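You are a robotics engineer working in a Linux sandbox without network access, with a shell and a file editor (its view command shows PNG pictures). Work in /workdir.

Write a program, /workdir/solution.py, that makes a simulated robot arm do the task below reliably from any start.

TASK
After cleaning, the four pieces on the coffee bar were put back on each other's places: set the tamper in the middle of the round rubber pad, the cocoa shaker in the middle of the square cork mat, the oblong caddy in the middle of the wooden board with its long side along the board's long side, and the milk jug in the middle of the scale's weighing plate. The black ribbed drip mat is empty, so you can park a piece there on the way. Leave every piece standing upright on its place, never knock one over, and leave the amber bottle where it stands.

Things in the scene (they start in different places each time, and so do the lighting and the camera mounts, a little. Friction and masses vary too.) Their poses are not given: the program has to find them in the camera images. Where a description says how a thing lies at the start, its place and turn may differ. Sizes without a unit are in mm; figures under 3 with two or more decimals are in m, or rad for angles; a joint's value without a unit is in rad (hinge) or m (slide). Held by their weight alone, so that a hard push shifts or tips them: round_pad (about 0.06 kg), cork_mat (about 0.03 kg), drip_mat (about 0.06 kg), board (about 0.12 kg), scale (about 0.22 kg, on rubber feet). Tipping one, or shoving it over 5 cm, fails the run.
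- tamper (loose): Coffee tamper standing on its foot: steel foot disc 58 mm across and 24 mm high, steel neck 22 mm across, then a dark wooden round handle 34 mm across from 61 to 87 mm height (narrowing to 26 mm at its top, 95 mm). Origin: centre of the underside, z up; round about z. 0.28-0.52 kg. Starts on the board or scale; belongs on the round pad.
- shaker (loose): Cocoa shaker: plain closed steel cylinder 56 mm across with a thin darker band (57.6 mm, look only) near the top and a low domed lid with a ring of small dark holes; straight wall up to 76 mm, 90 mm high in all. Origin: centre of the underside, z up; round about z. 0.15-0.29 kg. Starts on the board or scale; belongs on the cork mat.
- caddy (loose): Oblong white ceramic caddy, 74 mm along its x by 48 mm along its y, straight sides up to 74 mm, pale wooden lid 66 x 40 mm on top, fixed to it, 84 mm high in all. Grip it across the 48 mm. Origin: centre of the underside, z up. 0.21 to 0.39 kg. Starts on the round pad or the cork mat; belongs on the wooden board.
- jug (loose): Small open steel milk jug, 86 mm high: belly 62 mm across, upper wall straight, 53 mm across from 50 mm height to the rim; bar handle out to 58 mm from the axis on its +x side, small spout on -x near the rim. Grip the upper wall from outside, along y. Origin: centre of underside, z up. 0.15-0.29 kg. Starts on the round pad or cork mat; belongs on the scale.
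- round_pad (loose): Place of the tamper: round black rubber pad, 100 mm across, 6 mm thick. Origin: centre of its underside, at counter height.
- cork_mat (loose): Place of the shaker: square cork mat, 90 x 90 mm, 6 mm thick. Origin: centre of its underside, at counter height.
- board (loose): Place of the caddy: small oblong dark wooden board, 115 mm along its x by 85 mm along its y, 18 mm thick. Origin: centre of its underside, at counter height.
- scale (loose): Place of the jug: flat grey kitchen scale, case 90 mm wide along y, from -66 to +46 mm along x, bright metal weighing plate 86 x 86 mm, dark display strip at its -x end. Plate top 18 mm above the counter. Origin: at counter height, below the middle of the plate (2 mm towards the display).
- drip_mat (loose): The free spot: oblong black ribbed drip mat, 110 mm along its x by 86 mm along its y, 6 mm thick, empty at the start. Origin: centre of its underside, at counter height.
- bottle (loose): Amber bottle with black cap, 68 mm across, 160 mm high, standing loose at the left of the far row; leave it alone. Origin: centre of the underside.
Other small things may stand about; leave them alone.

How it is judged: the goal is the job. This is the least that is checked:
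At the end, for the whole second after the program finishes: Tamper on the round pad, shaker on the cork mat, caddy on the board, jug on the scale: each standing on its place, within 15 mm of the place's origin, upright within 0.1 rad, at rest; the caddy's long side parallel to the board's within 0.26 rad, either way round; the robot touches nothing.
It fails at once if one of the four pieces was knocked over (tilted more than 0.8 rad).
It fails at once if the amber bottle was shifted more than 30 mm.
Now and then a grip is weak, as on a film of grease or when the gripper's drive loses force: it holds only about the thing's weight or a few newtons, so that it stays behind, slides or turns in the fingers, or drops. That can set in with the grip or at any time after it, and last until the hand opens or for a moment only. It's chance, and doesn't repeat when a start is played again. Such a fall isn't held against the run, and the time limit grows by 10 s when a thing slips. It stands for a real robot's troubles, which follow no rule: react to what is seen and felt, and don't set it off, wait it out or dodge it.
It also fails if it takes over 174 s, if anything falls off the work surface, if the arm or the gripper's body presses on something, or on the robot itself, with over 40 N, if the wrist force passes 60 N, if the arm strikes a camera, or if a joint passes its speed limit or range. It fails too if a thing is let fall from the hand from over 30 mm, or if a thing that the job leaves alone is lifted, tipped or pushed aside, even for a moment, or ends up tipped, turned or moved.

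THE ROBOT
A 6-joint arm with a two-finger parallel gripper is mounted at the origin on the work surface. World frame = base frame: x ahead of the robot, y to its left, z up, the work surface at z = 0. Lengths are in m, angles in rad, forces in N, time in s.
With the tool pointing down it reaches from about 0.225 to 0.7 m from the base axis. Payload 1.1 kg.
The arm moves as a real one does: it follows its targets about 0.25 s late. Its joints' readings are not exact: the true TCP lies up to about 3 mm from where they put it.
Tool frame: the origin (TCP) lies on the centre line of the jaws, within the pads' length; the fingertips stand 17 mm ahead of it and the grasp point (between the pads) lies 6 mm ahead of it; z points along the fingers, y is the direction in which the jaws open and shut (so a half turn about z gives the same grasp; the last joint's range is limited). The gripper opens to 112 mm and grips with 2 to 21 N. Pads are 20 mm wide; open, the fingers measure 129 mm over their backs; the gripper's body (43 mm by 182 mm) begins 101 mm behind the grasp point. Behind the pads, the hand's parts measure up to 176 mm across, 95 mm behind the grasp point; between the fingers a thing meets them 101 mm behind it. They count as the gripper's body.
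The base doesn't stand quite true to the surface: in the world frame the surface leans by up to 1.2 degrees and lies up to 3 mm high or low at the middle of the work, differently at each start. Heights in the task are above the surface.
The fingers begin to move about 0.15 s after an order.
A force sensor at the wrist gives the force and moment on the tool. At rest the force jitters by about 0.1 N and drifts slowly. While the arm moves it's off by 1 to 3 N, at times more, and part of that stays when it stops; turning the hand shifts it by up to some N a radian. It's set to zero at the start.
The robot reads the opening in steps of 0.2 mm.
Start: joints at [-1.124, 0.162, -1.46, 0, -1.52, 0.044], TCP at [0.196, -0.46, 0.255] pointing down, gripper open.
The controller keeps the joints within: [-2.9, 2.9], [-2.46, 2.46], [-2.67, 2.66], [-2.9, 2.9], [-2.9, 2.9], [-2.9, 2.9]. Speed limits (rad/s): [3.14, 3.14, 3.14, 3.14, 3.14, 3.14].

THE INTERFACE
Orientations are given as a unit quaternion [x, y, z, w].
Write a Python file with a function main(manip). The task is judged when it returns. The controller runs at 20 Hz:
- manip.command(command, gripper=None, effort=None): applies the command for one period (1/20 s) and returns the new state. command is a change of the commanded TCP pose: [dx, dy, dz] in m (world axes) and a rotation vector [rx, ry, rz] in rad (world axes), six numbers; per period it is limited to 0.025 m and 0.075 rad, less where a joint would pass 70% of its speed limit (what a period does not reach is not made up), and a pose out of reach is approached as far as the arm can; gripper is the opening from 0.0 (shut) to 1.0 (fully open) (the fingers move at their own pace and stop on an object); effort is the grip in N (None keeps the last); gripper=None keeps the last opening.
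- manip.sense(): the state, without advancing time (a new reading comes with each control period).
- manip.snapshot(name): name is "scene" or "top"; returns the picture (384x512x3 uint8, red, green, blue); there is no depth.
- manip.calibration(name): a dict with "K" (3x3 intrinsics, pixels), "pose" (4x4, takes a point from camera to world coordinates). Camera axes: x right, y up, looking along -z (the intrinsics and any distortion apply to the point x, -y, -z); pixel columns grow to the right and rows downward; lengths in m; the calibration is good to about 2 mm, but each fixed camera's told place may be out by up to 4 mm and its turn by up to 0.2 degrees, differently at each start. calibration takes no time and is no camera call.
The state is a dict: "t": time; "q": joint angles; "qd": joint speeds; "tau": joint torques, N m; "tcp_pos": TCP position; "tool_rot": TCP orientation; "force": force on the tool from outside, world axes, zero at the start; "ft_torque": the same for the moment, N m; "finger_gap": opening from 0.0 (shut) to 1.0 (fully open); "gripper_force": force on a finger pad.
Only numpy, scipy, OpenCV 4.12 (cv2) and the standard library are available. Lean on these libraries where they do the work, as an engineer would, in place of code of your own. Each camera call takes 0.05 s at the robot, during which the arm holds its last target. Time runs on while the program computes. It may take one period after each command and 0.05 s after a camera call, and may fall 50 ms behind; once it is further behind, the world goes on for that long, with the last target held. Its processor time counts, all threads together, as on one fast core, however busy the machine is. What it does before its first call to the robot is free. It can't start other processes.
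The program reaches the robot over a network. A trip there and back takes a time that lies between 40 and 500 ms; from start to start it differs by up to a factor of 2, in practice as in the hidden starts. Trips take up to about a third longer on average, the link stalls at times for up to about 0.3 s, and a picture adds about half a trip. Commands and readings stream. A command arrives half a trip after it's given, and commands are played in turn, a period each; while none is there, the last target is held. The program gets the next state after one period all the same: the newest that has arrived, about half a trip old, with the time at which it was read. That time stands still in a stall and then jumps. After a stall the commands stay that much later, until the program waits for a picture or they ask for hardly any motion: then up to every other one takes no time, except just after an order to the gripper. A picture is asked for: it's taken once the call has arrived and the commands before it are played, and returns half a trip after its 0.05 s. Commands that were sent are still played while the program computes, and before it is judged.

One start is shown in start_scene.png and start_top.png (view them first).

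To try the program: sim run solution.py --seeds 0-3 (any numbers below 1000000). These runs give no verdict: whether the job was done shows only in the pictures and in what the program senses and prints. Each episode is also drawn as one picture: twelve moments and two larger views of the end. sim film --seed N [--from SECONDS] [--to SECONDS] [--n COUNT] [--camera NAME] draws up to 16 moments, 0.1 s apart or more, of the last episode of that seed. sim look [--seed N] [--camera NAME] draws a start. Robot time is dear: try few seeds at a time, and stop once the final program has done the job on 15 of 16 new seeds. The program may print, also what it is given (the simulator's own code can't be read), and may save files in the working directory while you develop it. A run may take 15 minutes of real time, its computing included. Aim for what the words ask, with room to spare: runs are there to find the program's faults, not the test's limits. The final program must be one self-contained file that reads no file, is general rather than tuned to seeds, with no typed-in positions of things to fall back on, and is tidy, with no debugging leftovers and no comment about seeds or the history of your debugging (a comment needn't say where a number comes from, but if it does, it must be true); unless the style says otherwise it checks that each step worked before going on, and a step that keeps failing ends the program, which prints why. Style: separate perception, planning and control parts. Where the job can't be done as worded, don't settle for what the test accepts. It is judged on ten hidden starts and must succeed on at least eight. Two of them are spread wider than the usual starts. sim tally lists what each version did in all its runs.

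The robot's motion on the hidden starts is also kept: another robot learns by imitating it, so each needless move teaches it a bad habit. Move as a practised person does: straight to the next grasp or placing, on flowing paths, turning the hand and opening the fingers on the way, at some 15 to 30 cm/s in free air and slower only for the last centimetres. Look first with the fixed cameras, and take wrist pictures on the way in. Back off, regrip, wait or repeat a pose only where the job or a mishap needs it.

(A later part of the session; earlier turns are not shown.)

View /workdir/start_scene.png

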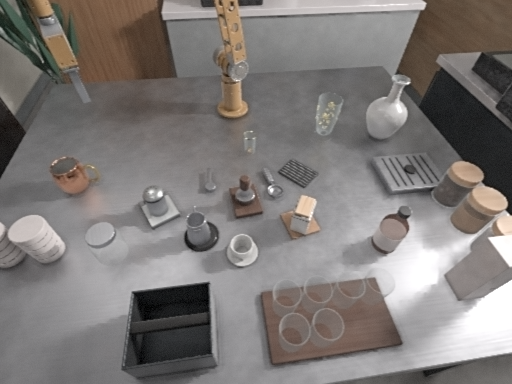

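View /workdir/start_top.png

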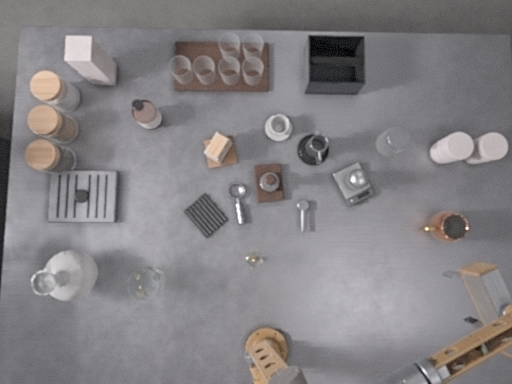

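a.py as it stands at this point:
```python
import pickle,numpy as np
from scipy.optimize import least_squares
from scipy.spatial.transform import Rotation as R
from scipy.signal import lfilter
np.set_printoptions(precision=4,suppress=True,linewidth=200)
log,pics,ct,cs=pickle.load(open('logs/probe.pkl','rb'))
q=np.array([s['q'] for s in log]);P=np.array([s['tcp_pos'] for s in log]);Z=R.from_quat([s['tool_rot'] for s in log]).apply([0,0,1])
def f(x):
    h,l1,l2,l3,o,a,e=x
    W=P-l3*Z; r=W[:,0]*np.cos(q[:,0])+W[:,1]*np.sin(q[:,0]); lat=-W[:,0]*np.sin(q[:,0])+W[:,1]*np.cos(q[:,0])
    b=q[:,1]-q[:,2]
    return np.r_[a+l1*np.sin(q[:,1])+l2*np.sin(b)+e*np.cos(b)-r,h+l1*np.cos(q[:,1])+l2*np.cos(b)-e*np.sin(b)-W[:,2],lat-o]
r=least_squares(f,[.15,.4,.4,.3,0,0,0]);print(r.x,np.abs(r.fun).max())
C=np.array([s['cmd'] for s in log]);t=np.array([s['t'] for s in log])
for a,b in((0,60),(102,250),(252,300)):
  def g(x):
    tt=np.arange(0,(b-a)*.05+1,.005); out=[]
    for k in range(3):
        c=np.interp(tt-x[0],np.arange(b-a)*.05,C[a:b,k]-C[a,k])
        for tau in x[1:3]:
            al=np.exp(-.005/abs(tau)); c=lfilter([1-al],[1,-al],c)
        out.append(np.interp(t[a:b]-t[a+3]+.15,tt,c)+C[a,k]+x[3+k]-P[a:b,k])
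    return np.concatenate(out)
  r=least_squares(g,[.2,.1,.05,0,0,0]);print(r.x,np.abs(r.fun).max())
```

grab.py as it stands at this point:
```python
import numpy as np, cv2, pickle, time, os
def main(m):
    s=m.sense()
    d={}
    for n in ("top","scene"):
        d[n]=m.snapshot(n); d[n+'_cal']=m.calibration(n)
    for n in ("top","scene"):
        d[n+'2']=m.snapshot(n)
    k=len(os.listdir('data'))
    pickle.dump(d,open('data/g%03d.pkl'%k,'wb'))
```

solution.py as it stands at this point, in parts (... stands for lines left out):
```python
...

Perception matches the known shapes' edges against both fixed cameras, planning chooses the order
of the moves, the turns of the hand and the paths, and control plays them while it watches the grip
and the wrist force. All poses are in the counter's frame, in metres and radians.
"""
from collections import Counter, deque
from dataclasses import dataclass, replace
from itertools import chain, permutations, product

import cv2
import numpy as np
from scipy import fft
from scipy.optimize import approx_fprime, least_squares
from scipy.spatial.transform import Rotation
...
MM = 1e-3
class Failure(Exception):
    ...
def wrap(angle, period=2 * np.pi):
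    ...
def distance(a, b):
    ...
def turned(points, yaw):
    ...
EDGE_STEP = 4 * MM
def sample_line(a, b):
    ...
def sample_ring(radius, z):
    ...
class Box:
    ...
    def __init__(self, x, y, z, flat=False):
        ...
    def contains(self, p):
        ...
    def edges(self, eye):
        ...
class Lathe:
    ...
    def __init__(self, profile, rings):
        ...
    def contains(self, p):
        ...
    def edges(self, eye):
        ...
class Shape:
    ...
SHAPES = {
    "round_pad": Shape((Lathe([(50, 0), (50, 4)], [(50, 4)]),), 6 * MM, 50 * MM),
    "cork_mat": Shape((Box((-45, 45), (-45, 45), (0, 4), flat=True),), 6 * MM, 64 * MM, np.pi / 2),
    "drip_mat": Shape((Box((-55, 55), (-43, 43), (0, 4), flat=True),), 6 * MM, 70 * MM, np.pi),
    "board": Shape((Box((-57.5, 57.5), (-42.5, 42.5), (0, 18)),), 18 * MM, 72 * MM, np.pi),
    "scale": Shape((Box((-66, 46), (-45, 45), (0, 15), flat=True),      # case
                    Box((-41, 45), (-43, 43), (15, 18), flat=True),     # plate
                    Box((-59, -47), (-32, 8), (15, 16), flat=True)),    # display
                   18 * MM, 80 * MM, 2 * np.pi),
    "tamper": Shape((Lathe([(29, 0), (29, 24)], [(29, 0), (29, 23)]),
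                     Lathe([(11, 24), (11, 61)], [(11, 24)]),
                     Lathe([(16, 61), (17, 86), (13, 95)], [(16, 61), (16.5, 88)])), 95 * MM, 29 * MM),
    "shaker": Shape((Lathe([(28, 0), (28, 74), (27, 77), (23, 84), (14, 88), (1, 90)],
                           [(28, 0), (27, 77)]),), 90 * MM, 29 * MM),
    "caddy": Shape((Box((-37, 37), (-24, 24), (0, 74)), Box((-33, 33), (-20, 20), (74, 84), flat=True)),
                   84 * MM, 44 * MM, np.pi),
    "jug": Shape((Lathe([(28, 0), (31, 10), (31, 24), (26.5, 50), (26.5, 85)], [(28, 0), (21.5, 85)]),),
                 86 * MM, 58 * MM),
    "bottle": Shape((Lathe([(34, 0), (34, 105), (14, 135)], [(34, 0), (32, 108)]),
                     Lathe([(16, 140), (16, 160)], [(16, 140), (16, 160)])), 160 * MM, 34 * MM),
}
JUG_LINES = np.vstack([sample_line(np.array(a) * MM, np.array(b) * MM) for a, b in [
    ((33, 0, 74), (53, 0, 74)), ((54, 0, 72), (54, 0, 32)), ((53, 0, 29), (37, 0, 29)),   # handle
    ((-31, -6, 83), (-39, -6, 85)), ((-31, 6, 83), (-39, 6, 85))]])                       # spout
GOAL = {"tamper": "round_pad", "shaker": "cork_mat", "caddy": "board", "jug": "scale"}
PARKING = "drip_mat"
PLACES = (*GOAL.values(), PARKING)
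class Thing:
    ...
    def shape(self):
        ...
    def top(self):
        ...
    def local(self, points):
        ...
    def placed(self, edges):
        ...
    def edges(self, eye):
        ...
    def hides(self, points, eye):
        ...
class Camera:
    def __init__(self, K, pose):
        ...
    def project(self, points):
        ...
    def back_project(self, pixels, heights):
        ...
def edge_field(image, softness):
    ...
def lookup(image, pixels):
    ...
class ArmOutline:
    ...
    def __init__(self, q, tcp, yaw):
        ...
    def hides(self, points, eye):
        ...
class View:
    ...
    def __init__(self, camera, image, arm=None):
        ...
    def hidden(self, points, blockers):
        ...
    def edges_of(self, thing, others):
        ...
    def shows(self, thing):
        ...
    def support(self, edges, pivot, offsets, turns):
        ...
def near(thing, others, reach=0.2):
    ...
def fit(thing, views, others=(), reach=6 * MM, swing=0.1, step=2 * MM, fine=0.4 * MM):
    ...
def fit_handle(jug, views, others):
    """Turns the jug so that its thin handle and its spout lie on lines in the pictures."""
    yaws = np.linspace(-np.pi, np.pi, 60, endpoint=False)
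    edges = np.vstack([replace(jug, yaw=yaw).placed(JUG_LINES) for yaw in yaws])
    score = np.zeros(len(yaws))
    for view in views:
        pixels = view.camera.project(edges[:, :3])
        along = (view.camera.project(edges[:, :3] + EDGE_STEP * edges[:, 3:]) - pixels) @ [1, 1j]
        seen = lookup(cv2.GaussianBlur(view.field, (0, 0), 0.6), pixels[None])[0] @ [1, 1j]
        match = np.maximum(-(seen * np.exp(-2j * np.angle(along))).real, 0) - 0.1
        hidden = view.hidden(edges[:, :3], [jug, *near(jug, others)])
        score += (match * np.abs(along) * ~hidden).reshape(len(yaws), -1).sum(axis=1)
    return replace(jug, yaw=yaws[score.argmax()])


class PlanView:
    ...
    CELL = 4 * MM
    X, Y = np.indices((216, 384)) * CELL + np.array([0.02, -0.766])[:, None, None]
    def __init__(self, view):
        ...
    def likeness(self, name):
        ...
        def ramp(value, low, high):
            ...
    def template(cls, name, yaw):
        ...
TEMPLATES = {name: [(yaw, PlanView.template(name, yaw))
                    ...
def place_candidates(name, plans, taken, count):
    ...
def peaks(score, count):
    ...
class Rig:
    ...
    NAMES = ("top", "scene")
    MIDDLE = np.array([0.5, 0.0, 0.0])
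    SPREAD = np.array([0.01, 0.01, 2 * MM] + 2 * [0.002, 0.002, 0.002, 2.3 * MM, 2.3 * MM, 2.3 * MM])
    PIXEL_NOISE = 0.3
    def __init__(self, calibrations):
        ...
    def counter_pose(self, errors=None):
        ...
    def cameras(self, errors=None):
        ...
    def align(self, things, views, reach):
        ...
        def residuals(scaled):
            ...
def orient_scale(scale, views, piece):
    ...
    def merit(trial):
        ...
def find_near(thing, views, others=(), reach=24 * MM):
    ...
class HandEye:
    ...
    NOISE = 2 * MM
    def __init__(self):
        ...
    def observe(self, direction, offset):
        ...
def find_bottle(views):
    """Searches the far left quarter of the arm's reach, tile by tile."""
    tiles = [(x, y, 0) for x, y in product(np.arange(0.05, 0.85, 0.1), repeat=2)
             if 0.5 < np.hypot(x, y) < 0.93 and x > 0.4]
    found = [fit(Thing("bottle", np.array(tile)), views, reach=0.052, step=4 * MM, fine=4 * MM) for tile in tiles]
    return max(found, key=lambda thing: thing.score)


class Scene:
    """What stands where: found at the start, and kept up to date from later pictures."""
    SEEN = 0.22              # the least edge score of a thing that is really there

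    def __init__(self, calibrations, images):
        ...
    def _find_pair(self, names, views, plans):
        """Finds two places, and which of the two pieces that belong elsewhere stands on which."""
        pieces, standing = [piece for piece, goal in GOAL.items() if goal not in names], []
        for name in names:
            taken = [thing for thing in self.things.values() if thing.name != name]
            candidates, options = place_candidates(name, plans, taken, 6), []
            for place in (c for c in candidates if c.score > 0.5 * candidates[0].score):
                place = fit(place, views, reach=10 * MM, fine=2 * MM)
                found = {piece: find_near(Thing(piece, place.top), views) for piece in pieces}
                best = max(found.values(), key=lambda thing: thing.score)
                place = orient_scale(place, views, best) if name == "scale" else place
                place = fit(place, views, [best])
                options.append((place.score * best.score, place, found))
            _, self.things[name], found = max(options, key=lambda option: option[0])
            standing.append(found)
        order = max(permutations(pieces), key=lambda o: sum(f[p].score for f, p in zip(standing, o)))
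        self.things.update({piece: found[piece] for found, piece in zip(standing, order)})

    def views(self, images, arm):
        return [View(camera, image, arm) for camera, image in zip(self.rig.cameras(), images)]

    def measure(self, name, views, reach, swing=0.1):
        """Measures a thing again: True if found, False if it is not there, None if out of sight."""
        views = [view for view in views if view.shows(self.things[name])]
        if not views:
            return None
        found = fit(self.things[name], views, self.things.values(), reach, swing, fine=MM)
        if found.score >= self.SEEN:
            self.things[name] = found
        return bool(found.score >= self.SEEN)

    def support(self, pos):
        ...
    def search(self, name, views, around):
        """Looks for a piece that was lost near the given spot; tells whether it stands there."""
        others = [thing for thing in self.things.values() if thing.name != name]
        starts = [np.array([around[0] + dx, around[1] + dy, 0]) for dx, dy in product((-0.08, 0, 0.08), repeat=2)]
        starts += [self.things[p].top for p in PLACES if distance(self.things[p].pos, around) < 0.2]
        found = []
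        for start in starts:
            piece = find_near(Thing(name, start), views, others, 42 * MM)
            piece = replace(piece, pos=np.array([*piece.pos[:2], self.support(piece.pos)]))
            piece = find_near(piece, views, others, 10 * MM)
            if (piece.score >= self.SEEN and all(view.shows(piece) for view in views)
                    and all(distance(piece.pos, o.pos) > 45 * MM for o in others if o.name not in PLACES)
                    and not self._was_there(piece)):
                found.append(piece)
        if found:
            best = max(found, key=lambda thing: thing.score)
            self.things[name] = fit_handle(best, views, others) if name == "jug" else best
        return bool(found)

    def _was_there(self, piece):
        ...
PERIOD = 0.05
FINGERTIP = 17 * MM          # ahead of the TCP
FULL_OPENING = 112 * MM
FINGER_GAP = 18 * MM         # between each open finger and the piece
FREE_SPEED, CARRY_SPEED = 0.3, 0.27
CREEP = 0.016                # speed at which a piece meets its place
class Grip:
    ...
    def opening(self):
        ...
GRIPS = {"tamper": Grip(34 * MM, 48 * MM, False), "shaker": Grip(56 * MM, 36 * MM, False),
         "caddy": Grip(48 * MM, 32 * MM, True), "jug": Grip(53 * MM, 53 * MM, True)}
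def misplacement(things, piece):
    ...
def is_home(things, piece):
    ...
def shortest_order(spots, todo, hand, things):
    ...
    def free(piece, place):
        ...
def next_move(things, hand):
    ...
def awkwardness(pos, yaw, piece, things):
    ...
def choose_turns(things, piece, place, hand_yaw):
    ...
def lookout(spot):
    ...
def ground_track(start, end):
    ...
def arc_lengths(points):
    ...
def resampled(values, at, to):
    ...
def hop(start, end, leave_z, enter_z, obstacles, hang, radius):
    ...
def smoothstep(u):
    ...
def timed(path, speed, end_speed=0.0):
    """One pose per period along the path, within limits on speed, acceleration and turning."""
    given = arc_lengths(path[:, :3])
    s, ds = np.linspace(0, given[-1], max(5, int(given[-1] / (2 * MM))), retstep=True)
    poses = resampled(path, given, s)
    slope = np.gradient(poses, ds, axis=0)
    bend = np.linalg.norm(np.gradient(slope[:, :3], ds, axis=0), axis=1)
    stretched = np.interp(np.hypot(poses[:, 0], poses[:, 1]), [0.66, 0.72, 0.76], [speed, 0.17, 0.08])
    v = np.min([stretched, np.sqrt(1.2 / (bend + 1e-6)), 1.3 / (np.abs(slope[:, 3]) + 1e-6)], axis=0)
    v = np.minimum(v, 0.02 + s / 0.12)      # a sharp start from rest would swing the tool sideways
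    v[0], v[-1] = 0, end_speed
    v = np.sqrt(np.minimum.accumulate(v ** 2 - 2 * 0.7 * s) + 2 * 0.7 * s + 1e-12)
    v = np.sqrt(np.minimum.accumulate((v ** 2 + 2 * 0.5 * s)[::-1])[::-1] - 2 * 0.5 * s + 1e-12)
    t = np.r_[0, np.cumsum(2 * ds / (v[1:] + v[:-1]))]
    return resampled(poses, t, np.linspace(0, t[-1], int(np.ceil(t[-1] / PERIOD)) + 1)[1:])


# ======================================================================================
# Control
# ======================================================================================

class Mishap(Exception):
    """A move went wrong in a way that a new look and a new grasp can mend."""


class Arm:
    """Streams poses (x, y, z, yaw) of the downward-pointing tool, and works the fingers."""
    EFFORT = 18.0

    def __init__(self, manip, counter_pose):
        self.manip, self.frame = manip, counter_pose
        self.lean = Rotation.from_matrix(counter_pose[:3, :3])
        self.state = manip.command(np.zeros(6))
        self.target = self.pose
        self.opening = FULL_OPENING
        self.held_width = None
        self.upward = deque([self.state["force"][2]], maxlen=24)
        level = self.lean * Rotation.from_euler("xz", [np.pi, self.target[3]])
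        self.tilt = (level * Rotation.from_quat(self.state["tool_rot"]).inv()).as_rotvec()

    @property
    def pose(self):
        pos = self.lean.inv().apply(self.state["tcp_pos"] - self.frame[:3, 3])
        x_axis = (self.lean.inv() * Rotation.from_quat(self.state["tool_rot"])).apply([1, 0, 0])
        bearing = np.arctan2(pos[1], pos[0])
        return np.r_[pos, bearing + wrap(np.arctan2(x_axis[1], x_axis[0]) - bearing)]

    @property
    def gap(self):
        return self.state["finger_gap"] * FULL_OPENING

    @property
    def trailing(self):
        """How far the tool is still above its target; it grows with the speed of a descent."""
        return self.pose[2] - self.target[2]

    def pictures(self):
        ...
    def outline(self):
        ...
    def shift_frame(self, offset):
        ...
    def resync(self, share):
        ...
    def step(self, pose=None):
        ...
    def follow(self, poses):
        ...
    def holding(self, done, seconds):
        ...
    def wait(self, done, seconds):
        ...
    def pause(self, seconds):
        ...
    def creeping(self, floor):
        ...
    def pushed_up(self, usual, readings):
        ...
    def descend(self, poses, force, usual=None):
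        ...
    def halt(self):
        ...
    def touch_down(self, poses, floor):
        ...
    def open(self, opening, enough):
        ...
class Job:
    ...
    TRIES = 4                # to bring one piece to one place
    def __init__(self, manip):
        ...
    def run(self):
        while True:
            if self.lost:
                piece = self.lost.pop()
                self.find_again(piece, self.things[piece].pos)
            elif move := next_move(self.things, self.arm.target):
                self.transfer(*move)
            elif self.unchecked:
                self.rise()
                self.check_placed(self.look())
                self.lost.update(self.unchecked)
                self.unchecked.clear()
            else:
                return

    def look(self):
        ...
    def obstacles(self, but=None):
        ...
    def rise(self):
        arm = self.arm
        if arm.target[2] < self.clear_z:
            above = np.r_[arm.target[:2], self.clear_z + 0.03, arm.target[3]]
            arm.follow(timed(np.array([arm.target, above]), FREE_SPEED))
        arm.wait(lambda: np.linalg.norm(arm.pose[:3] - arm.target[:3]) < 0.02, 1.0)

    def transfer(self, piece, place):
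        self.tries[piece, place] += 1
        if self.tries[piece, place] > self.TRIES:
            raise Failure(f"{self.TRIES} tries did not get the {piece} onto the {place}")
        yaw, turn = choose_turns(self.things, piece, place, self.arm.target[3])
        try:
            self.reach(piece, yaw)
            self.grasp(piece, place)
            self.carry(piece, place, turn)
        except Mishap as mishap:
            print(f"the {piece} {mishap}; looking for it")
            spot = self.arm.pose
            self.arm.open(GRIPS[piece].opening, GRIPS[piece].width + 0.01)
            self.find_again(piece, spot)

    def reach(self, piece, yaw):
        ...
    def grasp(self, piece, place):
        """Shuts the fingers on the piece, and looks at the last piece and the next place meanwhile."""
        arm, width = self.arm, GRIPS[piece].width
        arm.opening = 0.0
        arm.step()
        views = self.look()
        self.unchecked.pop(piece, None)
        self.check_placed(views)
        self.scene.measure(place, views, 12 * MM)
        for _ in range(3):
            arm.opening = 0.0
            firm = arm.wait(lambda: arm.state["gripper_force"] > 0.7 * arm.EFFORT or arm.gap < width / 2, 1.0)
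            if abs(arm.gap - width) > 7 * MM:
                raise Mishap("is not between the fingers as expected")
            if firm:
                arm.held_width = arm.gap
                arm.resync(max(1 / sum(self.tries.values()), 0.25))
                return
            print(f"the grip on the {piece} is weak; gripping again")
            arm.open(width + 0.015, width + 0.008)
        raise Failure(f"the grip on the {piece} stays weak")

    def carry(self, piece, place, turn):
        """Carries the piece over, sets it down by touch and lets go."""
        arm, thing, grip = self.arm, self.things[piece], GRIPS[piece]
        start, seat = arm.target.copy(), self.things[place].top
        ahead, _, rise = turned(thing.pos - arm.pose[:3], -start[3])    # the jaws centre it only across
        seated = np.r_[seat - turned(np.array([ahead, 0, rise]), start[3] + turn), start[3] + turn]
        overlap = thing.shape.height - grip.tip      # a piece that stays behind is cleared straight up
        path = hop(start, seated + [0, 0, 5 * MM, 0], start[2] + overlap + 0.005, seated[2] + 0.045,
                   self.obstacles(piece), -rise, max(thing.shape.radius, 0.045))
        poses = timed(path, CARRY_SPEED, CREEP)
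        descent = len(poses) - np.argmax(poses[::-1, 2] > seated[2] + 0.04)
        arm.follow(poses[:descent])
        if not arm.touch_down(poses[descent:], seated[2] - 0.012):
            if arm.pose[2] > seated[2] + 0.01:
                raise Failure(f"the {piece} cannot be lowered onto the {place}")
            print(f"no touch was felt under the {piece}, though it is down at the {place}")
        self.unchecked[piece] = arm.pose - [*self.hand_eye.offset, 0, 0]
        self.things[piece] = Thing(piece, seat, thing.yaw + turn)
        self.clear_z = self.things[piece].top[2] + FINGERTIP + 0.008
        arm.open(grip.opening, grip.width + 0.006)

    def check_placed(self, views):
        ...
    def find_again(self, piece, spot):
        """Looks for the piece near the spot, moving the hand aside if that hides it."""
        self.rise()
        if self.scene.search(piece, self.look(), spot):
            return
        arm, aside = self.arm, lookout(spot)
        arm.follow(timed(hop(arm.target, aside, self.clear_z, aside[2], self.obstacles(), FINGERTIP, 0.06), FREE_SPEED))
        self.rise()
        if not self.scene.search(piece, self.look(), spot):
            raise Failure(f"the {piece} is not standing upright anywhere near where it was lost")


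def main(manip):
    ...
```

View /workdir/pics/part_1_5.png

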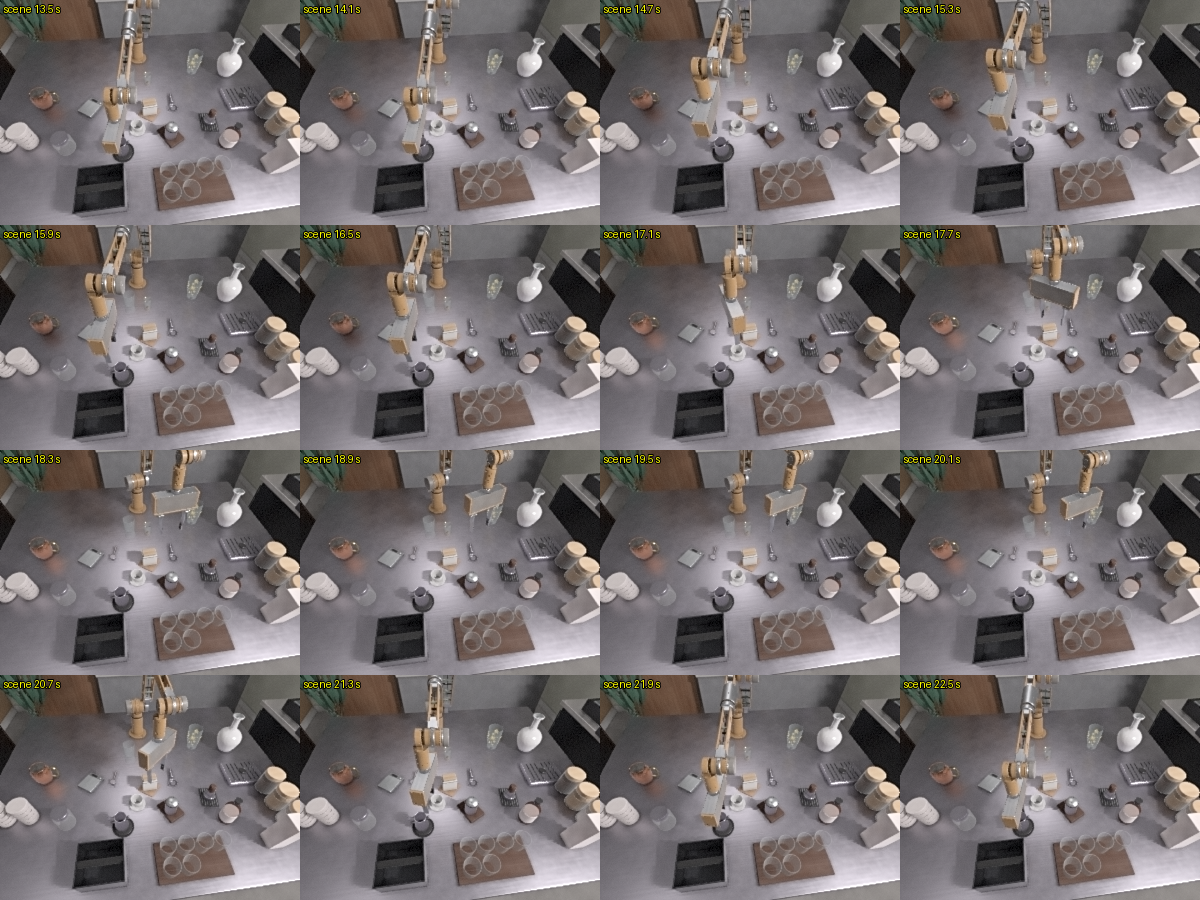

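```bash
cd /workdir; cat > a.py <<'E'
import pickle,numpy as np,cv2,sys
rows=[]
for tag in sys.argv[1:]:
    d=pickle.load(open('logs/r%s.pkl'%tag,'rb')); r=[]
    for n,box in (('top',(slice(80,300),slice(90,440))),('scene',(slice(90,310),slice(70,420)))):
        P=[p[2].astype('f4') for p in d['pics'] if p[1]==n]
        df=cv2.GaussianBlur(P[-1]-P[0],(0,0),0.7)
        r.append(cv2.resize((128+4*df)[box].clip(0,255).astype('u1'),None,fx=2.2,fy=2.2))
    rows.append(np.hstack(r))
cv2.imwrite('pics/a.png',np.vstack(rows)[...,::-1])
E
python3 a.py 5749 4223 3195 5221; grep -e "^seed.*ran" -e "measure .*\(_pad\|_mat\|board\|scale\) True" out.txt
```

View /workdir/pics/a.png

```text
seed 5: ran (59.77 s, 1.01 s of it while the program computed)
      4.5 measure    drip_mat True [1, 1] d [0. 0.] yaw 0.00 sc 0.45
     13.6 measure    scale True [1, 0] d [0. 0.] yaw -0.01 sc 0.58
     22.6 measure    scale True [1, 0] d [ 0.  -0.8] yaw -0.01 sc 0.57
     30.4 measure    round_pad True [1, 1] d [0. 0.] yaw 0.00 sc 0.77
     38.7 measure    drip_mat True [1, 1] d [0. 0.] yaw 0.00 sc 0.45
     45.8 measure    board True [0, 1] d [0.  0.8] yaw 0.00 sc 0.53
     52.6 measure    cork_mat True [1, 1] d [0.8 0. ] yaw 0.00 sc 0.51
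seed 7: ran (53.82 s, 1.34 s of it while the program computed)
      4.5 measure    drip_mat True [1, 1] d [0. 0.] yaw 0.00 sc 0.49
     11.3 measure    cork_mat True [1, 1] d [-2.  2.] yaw -0.04 sc 0.47
     19.2 measure    scale True [1, 0] d [0. 0.] yaw -0.01 sc 0.59
     25.3 measure    drip_mat True [0, 1] d [0. 0.] yaw 0.00 sc 0.47
     31.8 measure    round_pad True [1, 1] d [0. 0.] yaw 0.00 sc 0.76
     39.6 measure    round_pad True [1, 1] d [0. 0.] yaw 0.00 sc 0.76
     46.6 measure    board True [1, 1] d [0. 0.] yaw 0.00 sc 0.55
seed 10: ran (47.44 s, 0.77 s of it while the program computed)
      4.8 measure    drip_mat True [1, 1] d [0. 0.] yaw 0.00 sc 0.45
     12.5 measure    round_pad True [1, 1] d [-1.2 -0.8] yaw 0.00 sc 0.74
     20.2 measure    board True [1, 1] d [ 0.8 -0.8] yaw 0.01 sc 0.49
     27.3 measure    drip_mat True [1, 1] d [1.2 0.8] yaw 0.00 sc 0.46
     34.1 measure    scale True [1, 1] d [0. 0.] yaw 0.00 sc 0.57
     40.8 measure    cork_mat True [1, 1] d [-1.2  0.8] yaw -0.01 sc 0.54
seed 13: ran (40.53 s, 0.78 s of it while the program computed)
      4.5 measure    drip_mat True [1, 1] d [0. 0.] yaw 0.00 sc 0.65
     19.0 measure    round_pad True [1, 1] d [ 0.  -1.2] yaw 0.00 sc 0.79
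     27.7 measure    scale True [0, 1] d [0. 0.] yaw 0.01 sc 0.52
```

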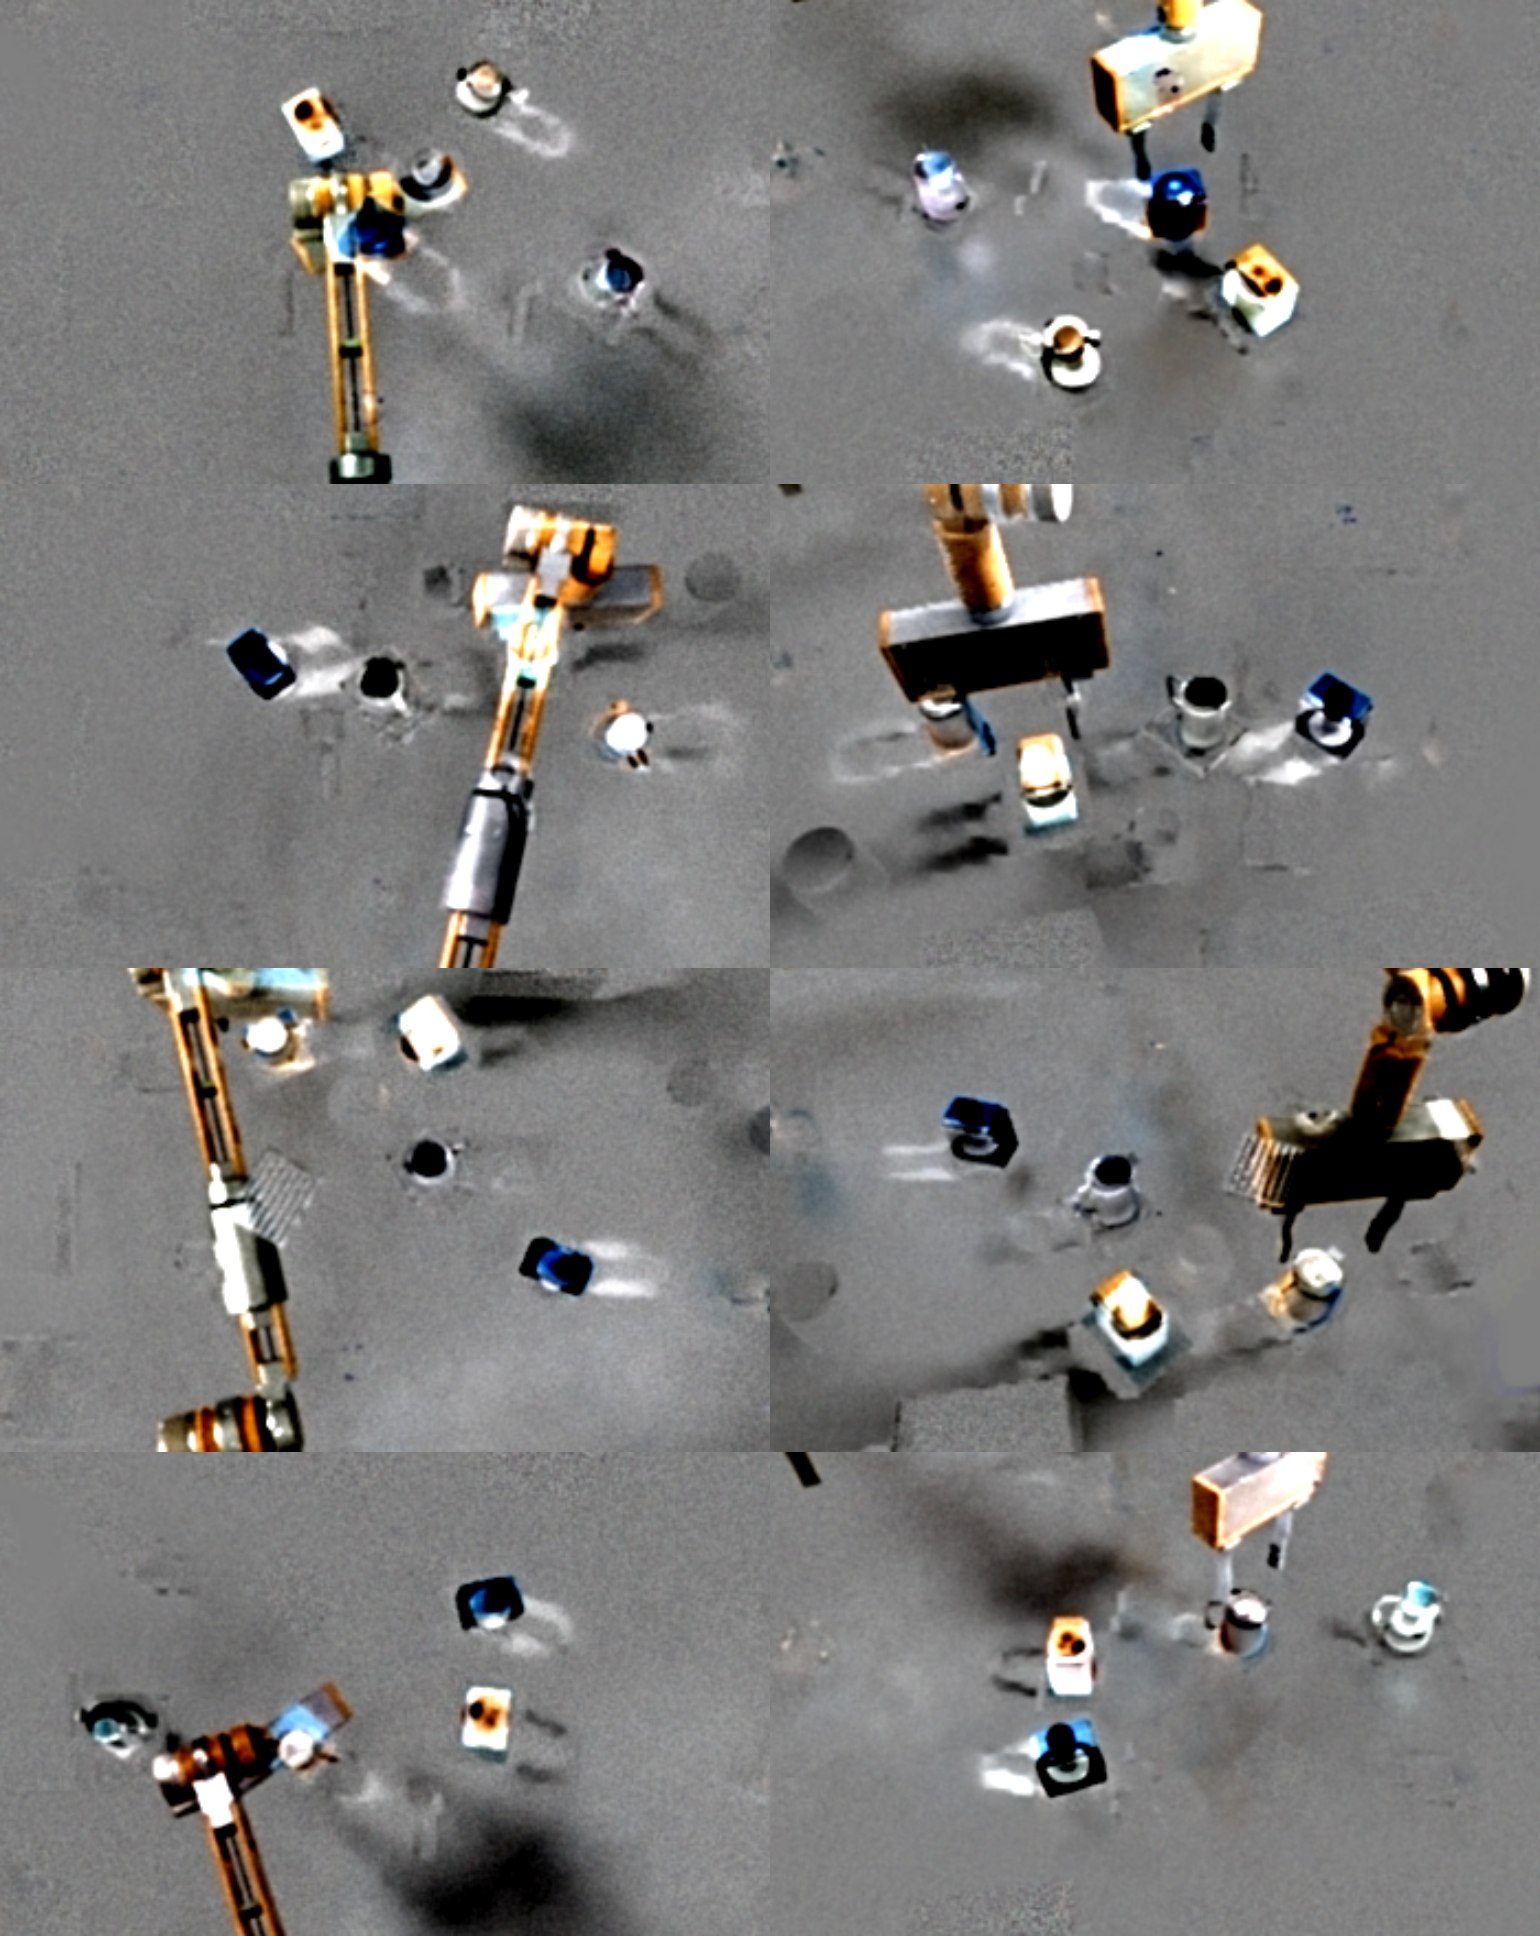

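```bash
cd /workdir; cat > t5.py <<'E'
import pickle,glob
from solution import *
from collections import defaultdict
np.set_printoptions(precision=2,suppress=True,linewidth=200)
pos=defaultdict(list);neg=defaultdict(list); S=[]
for f in sorted(glob.glob('logs/r*.pkl')):
    d=pickle.load(open(f,'rb')); P=d['pics']; L=d['log']
    sc=Scene(d['cal'],[P[0][2],P[1][2]])
    for k in range(2,len(P),2):
        i=P[k][0]; s=L[i-1]
        ev=[e for e in d['ev'] if e[0]=='grasp' and e[1]<=i<=e[2]]
        if not ev: continue
        held=ev[0][3].split('->')[0]
        sc.things.update({n:Thing(n,*v) for n,v in ev[0][4].items()}); th=dict(sc.things)
        views=sc.views([P[k][2],P[k+1][2]],ArmOutline(s['q'],s['pose'][:3],s['pose'][3]))
        for p in GOAL:
            for q in PLACES:
                here=distance(th[p].pos,th[q].pos)<0.03; empty=all(distance(th[o].pos,th[q].pos)>0.05 for o in GOAL)
                if (here and p!=held) or empty:
                    t=replace(th[p],pos=th[q].top)
                    for nm,vs in (('top',views[:1]),('scene',views[1:]),('both',views)):
                        if all(v.shows(t) for v in vs): (pos if here else neg)[p,nm].append(fit(t,vs,th.values(),.02,.3,fine=MM).score)
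        if k in (4,8):
          for p in GOAL:
            if p==held: continue
            for a in ([.62,0],[.45,.1],[.45,-.15]):
                if distance(a,th[p].pos)>0.2:
                    if sc.search(p,views,np.array(a)): S.append((f,p,sc.things[p].pos,round(sc.things[p].score,2),round(distance(sc.things[p].pos,th[p].pos),3))); sc.things[p]=th[p]
                    else: S.append(None)
for k in sorted(pos): print(k,np.sort(pos[k])[:4],np.sort(neg[k])[-4:])
print(len(S),sum(s is not None for s in S))
for s in S:
    if s: print(s)
E
python3 t5.py
```

```text
('caddy', 'both') [0.39 0.4  0.41 0.42] [0.17 0.18 0.2  0.2 ]
('caddy', 'scene') [0.4  0.4  0.41 0.41] [0.28 0.31 0.31 0.32]
('caddy', 'top') [0.39 0.4  0.4  0.41] [0.31 0.33 0.33 0.34]
('jug', 'both') [0.36 0.39 0.43 0.43] [0.19 0.2  0.2  0.2 ]
('jug', 'scene') [0.29 0.33 0.35 0.36] [0.25 0.26 0.26 0.34]
('jug', 'top') [0.42 0.46 0.52 0.56] [0.26 0.28 0.28 0.29]
('shaker', 'both') [0.31 0.35 0.35 0.35] [0.19 0.2  0.2  0.21]
('shaker', 'scene') [0.28 0.31 0.34 0.35] [0.24 0.25 0.25 0.33]
('shaker', 'top') [0.33 0.35 0.36 0.36] [0.31 0.31 0.32 0.34]
('tamper', 'both') [0.29 0.3  0.4  0.4 ] [0.16 0.16 0.17 0.18]
('tamper', 'scene') [0.28 0.28 0.34 0.35] [0.18 0.19 0.22 0.23]
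('tamper', 'top') [0.34 0.36 0.41 0.42] [0.23 0.24 0.27 0.28]
96 1
('logs/r3195.pkl', 'jug', array([0.52, 0.15, 0.01]), np.float64(0.24), np.float64(0.178))
```

```bash
cd /workdir; python3 - <<'E'
s=open('solution.py').read()
def rep(a,b):
    global s
    assert s.count(a)==1,(a,s.count(a)); s=s.replace(a,b)
rep("""    SEEN = 0.22              # the least edge score of a thing that is really there
""","""    SEEN = 0.22              # the least edge score of a thing that is expected there
    SURE = 0.27              # and of one that may be anywhere
""")
rep("def measure(self, name, views, reach, swing=0.1):","def measure(self, name, views, reach, swing=0.1, least=SEEN):")
rep("        if found.score >= self.SEEN:\n","        if found.score >= least:\n")
rep("return bool(found.score >= self.SEEN)","return bool(found.score >= least)")
rep("if (piece.score >= self.SEEN and all","if (piece.score >= self.SURE and all")
rep("0.02 + s / 0.12)  ","0.018 + s / 0.16) ")
rep('''            self.find_again(piece, spot)

''','''            self.rise()
            stayed = self.tries[piece, place] == 1 and distance(spot, self.things[piece].pos) < 0.02
            if not (stayed and self.scene.measure(piece, self.look(), 6 * MM, least=Scene.SURE)):
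                self.find_again(piece, spot)

''')
i=s.index("        for _ in range(3):\n            arm.opening = 0.0"); j=s.index("    def carry(")
s=s[:i]+'''        self.squeeze(piece)
        arm.resync(max(1 / sum(self.tries.values()), 0.25))

    def squeeze(self, piece):
        """Waits until the jaws have shut, and checks that they hold what they should."""
        arm, width = self.arm, GRIPS[piece].width
        arm.opening = 0.0
        arm.wait(lambda: arm.firm or arm.gap < width / 2, 1.0)
        if abs(arm.gap - width) > 7 * MM:
            raise Mishap("is not between the fingers as expected")
        arm.held_width = arm.gap

    def lift(self, piece, poses):
        """Starts the poses; if the grip gives way this early, takes a new one. Returns the rest."""
        arm, start, width = self.arm, self.arm.target.copy(), GRIPS[piece].width
        early = np.argmax(poses[:, 2] > start[2] + 0.03)
        for _ in range(self.TRIES):
            arm.follow(takewhile(lambda _: arm.firm, poses[:early]))
            if arm.firm:
                return poses[early:]
            print(f"the grip on the {piece} is weak; gripping again")
            arm.step(start)
            arm.step(start)
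            arm.pause(0.6)
            arm.open(width + 0.015, width + 0.008)
            self.squeeze(piece)
        raise Failure(f"the grip on the {piece} stays weak")

'''+s[j:]
rep("        arm, width = self.arm, GRIPS[piece].width\n        arm.opening = 0.0\n        arm.step()\n","        arm = self.arm\n        arm.opening = 0.0\n        arm.step()\n")
rep("poses = timed(path, CARRY_SPEED, CREEP)","poses = self.lift(piece, timed(path, CARRY_SPEED, CREEP))")
rep("permutations, product","permutations, product, takewhile")
rep('''    @property
    def trailing(self):''','''    @property
    def firm(self):
        return self.state["gripper_force"] > 0.85 * self.EFFORT

    @property
    def trailing(self):''')
open('solution.py','w').write(s)
E
python3 - <<'E'
s=open('/workdir/grab.py').read()
s=s.replace('''    for n in ("top","scene"):
        d[n+'2']=m.snapshot(n)
''','').replace("k=len(os.listdir('data'))","k=int(abs(d['top_cal']['pose'][0,3])*1e8)%100000").replace("g%03d","h%05d")
open('/workdir/grab.py','w').write(s)
E
sim run grab.py --seeds 100-139 | grep -c ran
cat > t6.py <<'E'
import pickle,glob,sys,time
src=open('solution.py').read()
src=src.replace("            _, self.things[name], found = max(options","            o=sorted([x[0] for x in options])[::-1]+[1e-3]; M[name]=(o[1]/o[0],int(np.argmax([x[0] for x in options])))\n            _, self.things[name], found = max(options")
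src=src.replace("        self.things.update({piece: found","        o=sorted(sum(f[p].score for f, p in zip(standing, o)) for o in permutations(pieces)); M[pieces[0]]=(o[0]/o[1],0)\n        self.things.update({piece: found")
src=src.replace("    return replace(jug, yaw=yaws[score.argmax()])","    far=np.abs(wrap(yaws-yaws[score.argmax()],np.pi))>0.8; M['h']=((score.max()-score[far].max())/score[far].std(),0)\n    return replace(jug, yaw=yaws[score.argmax()])")
M={}; exec(src)
np.set_printoptions(precision=2,suppress=True,linewidth=200)
def draw(things,views,names,S=3,W=26):
    row=[]
    for n in names:
      for v in views:
        c=v.camera.project(things[n].pos+[0,0,0.03]).astype(int)-W
        im=cv2.warpAffine(v.image,np.array([[S,0,-S*c[0]],[0,S,-S*c[1]]],float),(2*W*S,2*W*S),flags=cv2.INTER_CUBIC)
        im=np.clip(im*(130/max(np.median(im),20)),0,255).astype('u1')
        for t in things.values():
            e=v.edges_of(t,things.values())[::2]
            if t.name=='jug': e=np.vstack([e,t.placed(JUG_LINES)[:5]])
            if len(e):
              for p in (v.camera.project(e[:,:3])-c)*S: cv2.circle(im,tuple(np.rint(p).astype(int).tolist()),1,(0,255,0) if t.name in PLACES else (255,0,0),-1)
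        row.append(im)
    return np.hstack(row)
rows=[]
if __name__=='__main__':
 for f in sorted(glob.glob('data/h*.pkl')):
    d=pickle.load(open(f,'rb'))
    try: sc=Scene([d[n+'_cal'] for n in Rig.NAMES],[d[n] for n in Rig.NAMES])
    except Failure as e: print(f,e); continue
    th=sc.things
    print(f[6:11],' '.join('%s %.2f/%d'%(k[:4],*v) for k,v in M.items()),'| min %.2f'%min(t.score for t in th.values()),th['bottle'].pos[:2],'sy %.2f'%wrap(th['scale'].yaw),'r',np.array([f(np.hypot(*th[p].pos[:2]) for p in PLACES) for f in (min,max)]),'err %.1f'%np.abs(sc.rig.errors/sc.rig.SPREAD).max(),'off %.0f'%max(1e3*min(distance(th[p].pos,th[q].pos) for q in PLACES) for p in GOAL))
    rows.append(draw(th,sc.first_views,PLACES))
 for j in range(0,len(rows),10): cv2.imwrite('pics/o%d.png'%(j//10),np.vstack(rows[j:j+10])[...,::-1])
E
python3 t6.py
```

```text
40
01958 roun 0.00/0 cork 0.27/0 cadd 0.44/0 boar 0.00/0 scal 0.33/0 tamp 0.61/0 h 7.06/0 | min 0.33 [0.7  0.43] sy 0.41 r [0.43 0.6 ] err 0.8 off 9
05690 roun 0.00/0 cork 0.32/0 cadd 0.49/0 boar 0.00/0 scal 0.50/0 tamp 0.77/0 h 6.64/0 | min 0.28 [0.62 0.36] sy 0.27 r [0.48 0.7 ] err 0.8 off 13
06367 roun 0.00/0 cork 0.23/0 cadd 0.56/0 boar 0.00/0 scal 0.33/0 tamp 0.61/0 h 1.49/0 | min 0.35 [0.69 0.41] sy 0.53 r [0.45 0.69] err 0.5 off 6
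09541 roun 0.00/0 cork 0.29/0 cadd 0.43/0 boar 0.00/0 scal 0.26/0 tamp 0.71/0 h 2.85/0 | min 0.33 [0.66 0.42] sy 0.40 r [0.47 0.71] err 1.1 off 5
12634 roun 0.00/0 cork 0.21/0 cadd 0.50/0 boar 0.00/0 scal 0.32/2 tamp 0.58/0 h 3.35/0 | min 0.35 [0.67 0.4 ] sy 0.22 r [0.49 0.68] err 0.6 off 8
13992 roun 0.00/0 cork 0.23/0 cadd 0.50/0 boar 0.00/0 scal 0.35/0 tamp 0.58/0 h 2.86/0 | min 0.32 [0.71 0.36] sy 0.37 r [0.45 0.65] err 0.8 off 7
15693 roun 0.00/0 cork 0.00/0 cadd 0.51/0 boar 0.01/0 scal 0.27/0 tamp 0.57/0 h 2.72/0 | min 0.27 [0.69 0.41] sy 0.30 r [0.43 0.65] err 1.7 off 6
23125 roun 0.00/0 cork 0.35/0 cadd 0.48/0 boar 0.00/0 scal 0.31/0 tamp 0.62/0 h 0.04/0 | min 0.35 [0.63 0.39] sy -0.02 r [0.44 0.65] err 0.8 off 17
32711 roun 0.00/0 cork 0.01/0 cadd 0.45/0 boar 0.00/0 scal 0.29/0 tamp 0.69/0 h 5.53/0 | min 0.34 [0.71 0.35] sy -0.46 r [0.49 0.68] err 0.6 off 7
34104 roun 0.00/0 cork 0.33/0 cadd 0.49/0 boar 0.00/0 scal 0.21/0 tamp 0.59/0 h 2.18/0 | min 0.37 [0.63 0.34] sy 0.07 r [0.48 0.65] err 0.8 off 6
37475 roun 0.00/0 cork 0.01/0 cadd 0.54/0 boar 0.00/0 scal 0.41/1 tamp 0.65/0 h 13.59/0 | min 0.33 [0.64 0.4 ] sy 0.29 r [0.46 0.66] err 1.0 off 10
39175 roun 0.00/0 cork 0.33/1 cadd 0.51/0 boar 0.00/0 scal 0.29/0 tamp 0.54/0 h 7.41/0 | min 0.40 [0.65 0.42] sy -0.18 r [0.46 0.66] err 1.4 off 7
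39236 roun 0.00/0 cork 0.01/0 cadd 0.49/0 boar 0.00/0 scal 0.40/2 tamp 0.67/0 h 1.73/0 | min 0.30 [0.69 0.36] sy 0.37 r [0.5  0.71] err 1.2 off 5
40845 roun 0.00/0 cork 0.33/0 cadd 0.50/0 boar 0.00/0 scal 0.60/0 tamp 0.67/0 h 2.84/0 | min 0.24 [0.7  0.38] sy 0.21 r [0.44 0.69] err 1.0 off 9
40877 roun 0.00/0 cork 0.31/0 cadd 0.52/0 boar 0.00/0 scal 0.36/1 tamp 0.64/0 h 1.03/0 | min 0.33 [0.66 0.33] sy 0.27 r [0.46 0.69] err 0.8 off 7
41300 roun 0.00/0 cork 0.24/0 cadd 0.53/0 boar 0.01/0 scal 0.28/0 tamp 0.74/0 h 3.00/0 | min 0.34 [0.69 0.35] sy -0.05 r [0.46 0.65] err 1.2 off 11
47257 roun 0.00/0 cork 0.22/0 cadd 0.47/0 boar 0.00/0 scal 0.26/0 tamp 0.65/0 h 3.16/0 | min 0.33 [0.63 0.4 ] sy 0.64 r [0.45 0.64] err 1.0 off 8
47708 roun 0.00/0 cork 0.38/0 cadd 0.47/0 boar 0.00/0 scal 0.26/0 tamp 0.59/0 h 4.02/0 | min 0.34 [0.67 0.39] sy 0.31 r [0.56 0.71] err 0.9 off 6
50918 roun 0.00/0 cork 0.38/0 cadd 0.51/0 boar 0.00/0 scal 0.21/0 tamp 0.54/0 h 3.64/0 | min 0.36 [0.67 0.39] sy 0.22 r [0.51 0.71] err 0.6 off 8
54484 roun 0.00/0 cork 0.22/0 cadd 0.50/0 boar 0.00/0 scal 0.37/0 tamp 0.66/0 h 4.37/0 | min 0.30 [0.66 0.4 ] sy 0.21 r [0.45 0.61] err 1.4 off 6
56786 roun 0.00/0 cork 0.01/0 cadd 0.51/0 boar 0.00/0 scal 0.24/0 tamp 0.62/0 h 2.15/0 | min 0.35 [0.66 0.4 ] sy 0.43 r [0.53 0.7 ] err 0.5 off 6
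58033 roun 0.00/0 cork 0.25/0 cadd 0.51/0 boar 0.01/0 scal 0.32/0 tamp 0.69/0 h 0.19/0 | min 0.30 [0.68 0.42] sy -0.68 r [0.45 0.68] err 1.1 off 7
58521 roun 0.00/0 cork 0.26/0 cadd 0.44/0 boar 0.00/0 scal 0.32/0 tamp 0.67/0 h 7.10/0 | min 0.36 [0.66 0.36] sy -0.60 r [0.47 0.66] err 0.9 off 7
59000 roun 0.00/0 cork 0.30/0 cadd 0.45/0 boar 0.00/0 scal 0.23/0 tamp 0.61/0 h 4.19/0 | min 0.37 [0.64 0.39] sy 0.51 r [0.45 0.69] err 0.8 off 5
61462 roun 0.00/0 cork 0.01/0 cadd 0.53/0 boar 0.00/0 scal 0.39/0 tamp 0.68/0 h 11.44/0 | min 0.33 [0.66 0.35] sy 0.57 r [0.43 0.59] err 0.7 off 9
65333 roun 0.00/0 cork 0.17/0 cadd 0.53/0 boar 0.00/0 scal 0.41/1 tamp 0.62/0 h 6.94/0 | min 0.33 [0.64 0.36] sy -0.15 r [0.48 0.67] err 1.4 off 13
68818 roun 0.00/0 cork 0.01/0 cadd 0.55/0 boar 0.00/0 scal 0.27/0 tamp 0.62/0 h 4.25/0 | min 0.39 [0.65 0.35] sy -0.67 r [0.48 0.7 ] err 0.7 off 9
72235 roun 0.00/0 cork 0.32/0 cadd 0.55/0 boar 0.00/0 scal 0.29/0 tamp 0.75/0 h 1.70/0 | min 0.32 [0.62 0.35] sy -0.22 r [0.5  0.69] err 1.0 off 7
72484 roun 0.00/0 cork 0.25/0 cadd 0.45/0 boar 0.00/0 scal 0.24/0 tamp 0.69/0 h 10.81/0 | min 0.36 [0.67 0.41] sy -0.71 r [0.48 0.71] err 0.6 off 6
73291 roun 0.00/0 cork 0.28/0 cadd 0.50/0 boar 0.00/0 scal 0.30/0 tamp 0.74/0 h 5.20/0 | min 0.34 [0.71 0.36] sy -0.62 r [0.45 0.67] err 0.7 off 6
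75474 roun 0.00/0 cork 0.24/0 cadd 0.48/0 boar 0.00/0 scal 0.45/0 tamp 0.62/0 h 1.26/0 | min 0.31 [0.69 0.37] sy -0.20 r [0.48 0.66] err 0.8 off 9
76566 roun 0.00/0 cork 0.28/0 cadd 0.49/0 boar 0.00/0 scal 0.33/1 tamp 0.63/0 h 8.34/0 | min 0.30 [0.67 0.38] sy -0.56 r [0.45 0.7 ] err 1.2 off 11
81273 roun 0.00/0 cork 0.40/0 cadd 0.54/0 boar 0.00/0 scal 0.34/0 tamp 0.74/0 h 9.06/0 | min 0.30 [0.68 0.39] sy -0.53 r [0.42 0.69] err 0.2 off 7
83347 roun 0.00/0 cork 0.22/0 cadd 0.48/0 boar 0.00/0 scal 0.32/0 tamp 0.69/0 h 1.63/0 | min 0.38 [0.65 0.39] sy 0.10 r [0.48 0.68] err 0.7 off 8
85658 roun 0.00/0 cork 0.00/0 cadd 0.44/0 boar 0.00/0 scal 0.26/0 tamp 0.66/0 h 2.86/0 | min 0.39 [0.69 0.38] sy -0.60 r [0.47 0.71] err 0.9 off 6
86970 roun 0.00/0 cork 0.34/0 cadd 0.48/0 boar 0.00/0 scal 0.43/0 tamp 0.69/0 h 4.26/0 | min 0.31 [0.64 0.36] sy 0.18 r [0.42 0.58] err 1.3 off 7
91035 roun 0.00/0 cork 0.24/0 cadd 0.46/0 boar 0.00/0 scal 0.28/0 tamp 0.64/0 h 0.21/0 | min 0.39 [0.65 0.4 ] sy 0.58 r [0.44 0.6 ] err 0.6 off 14
92256 roun 0.00/0 cork 0.00/0 cadd 0.43/0 boar 0.00/0 scal 0.34/0 tamp 0.56/0 h 2.80/0 | min 0.36 [0.67 0.37] sy 0.21 r [0.54 0.68] err 0.8 off 8
97944 roun 0.00/0 cork 0.36/0 cadd 0.44/0 boar 0.00/0 scal 0.29/0 tamp 0.61/0 h 2.99/0 | min 0.35 [0.69 0.39] sy 0.02 r [0.49 0.7 ] err 1.2 off 7
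98676 roun 0.00/0 cork 0.01/0 cadd 0.56/0 boar 0.00/0 scal 0.27/0 tamp 0.67/0 h 7.00/0 | min 0.37 [0.68 0.35] sy 0.51 r [0.46 0.71] err 0.5 off 7
```

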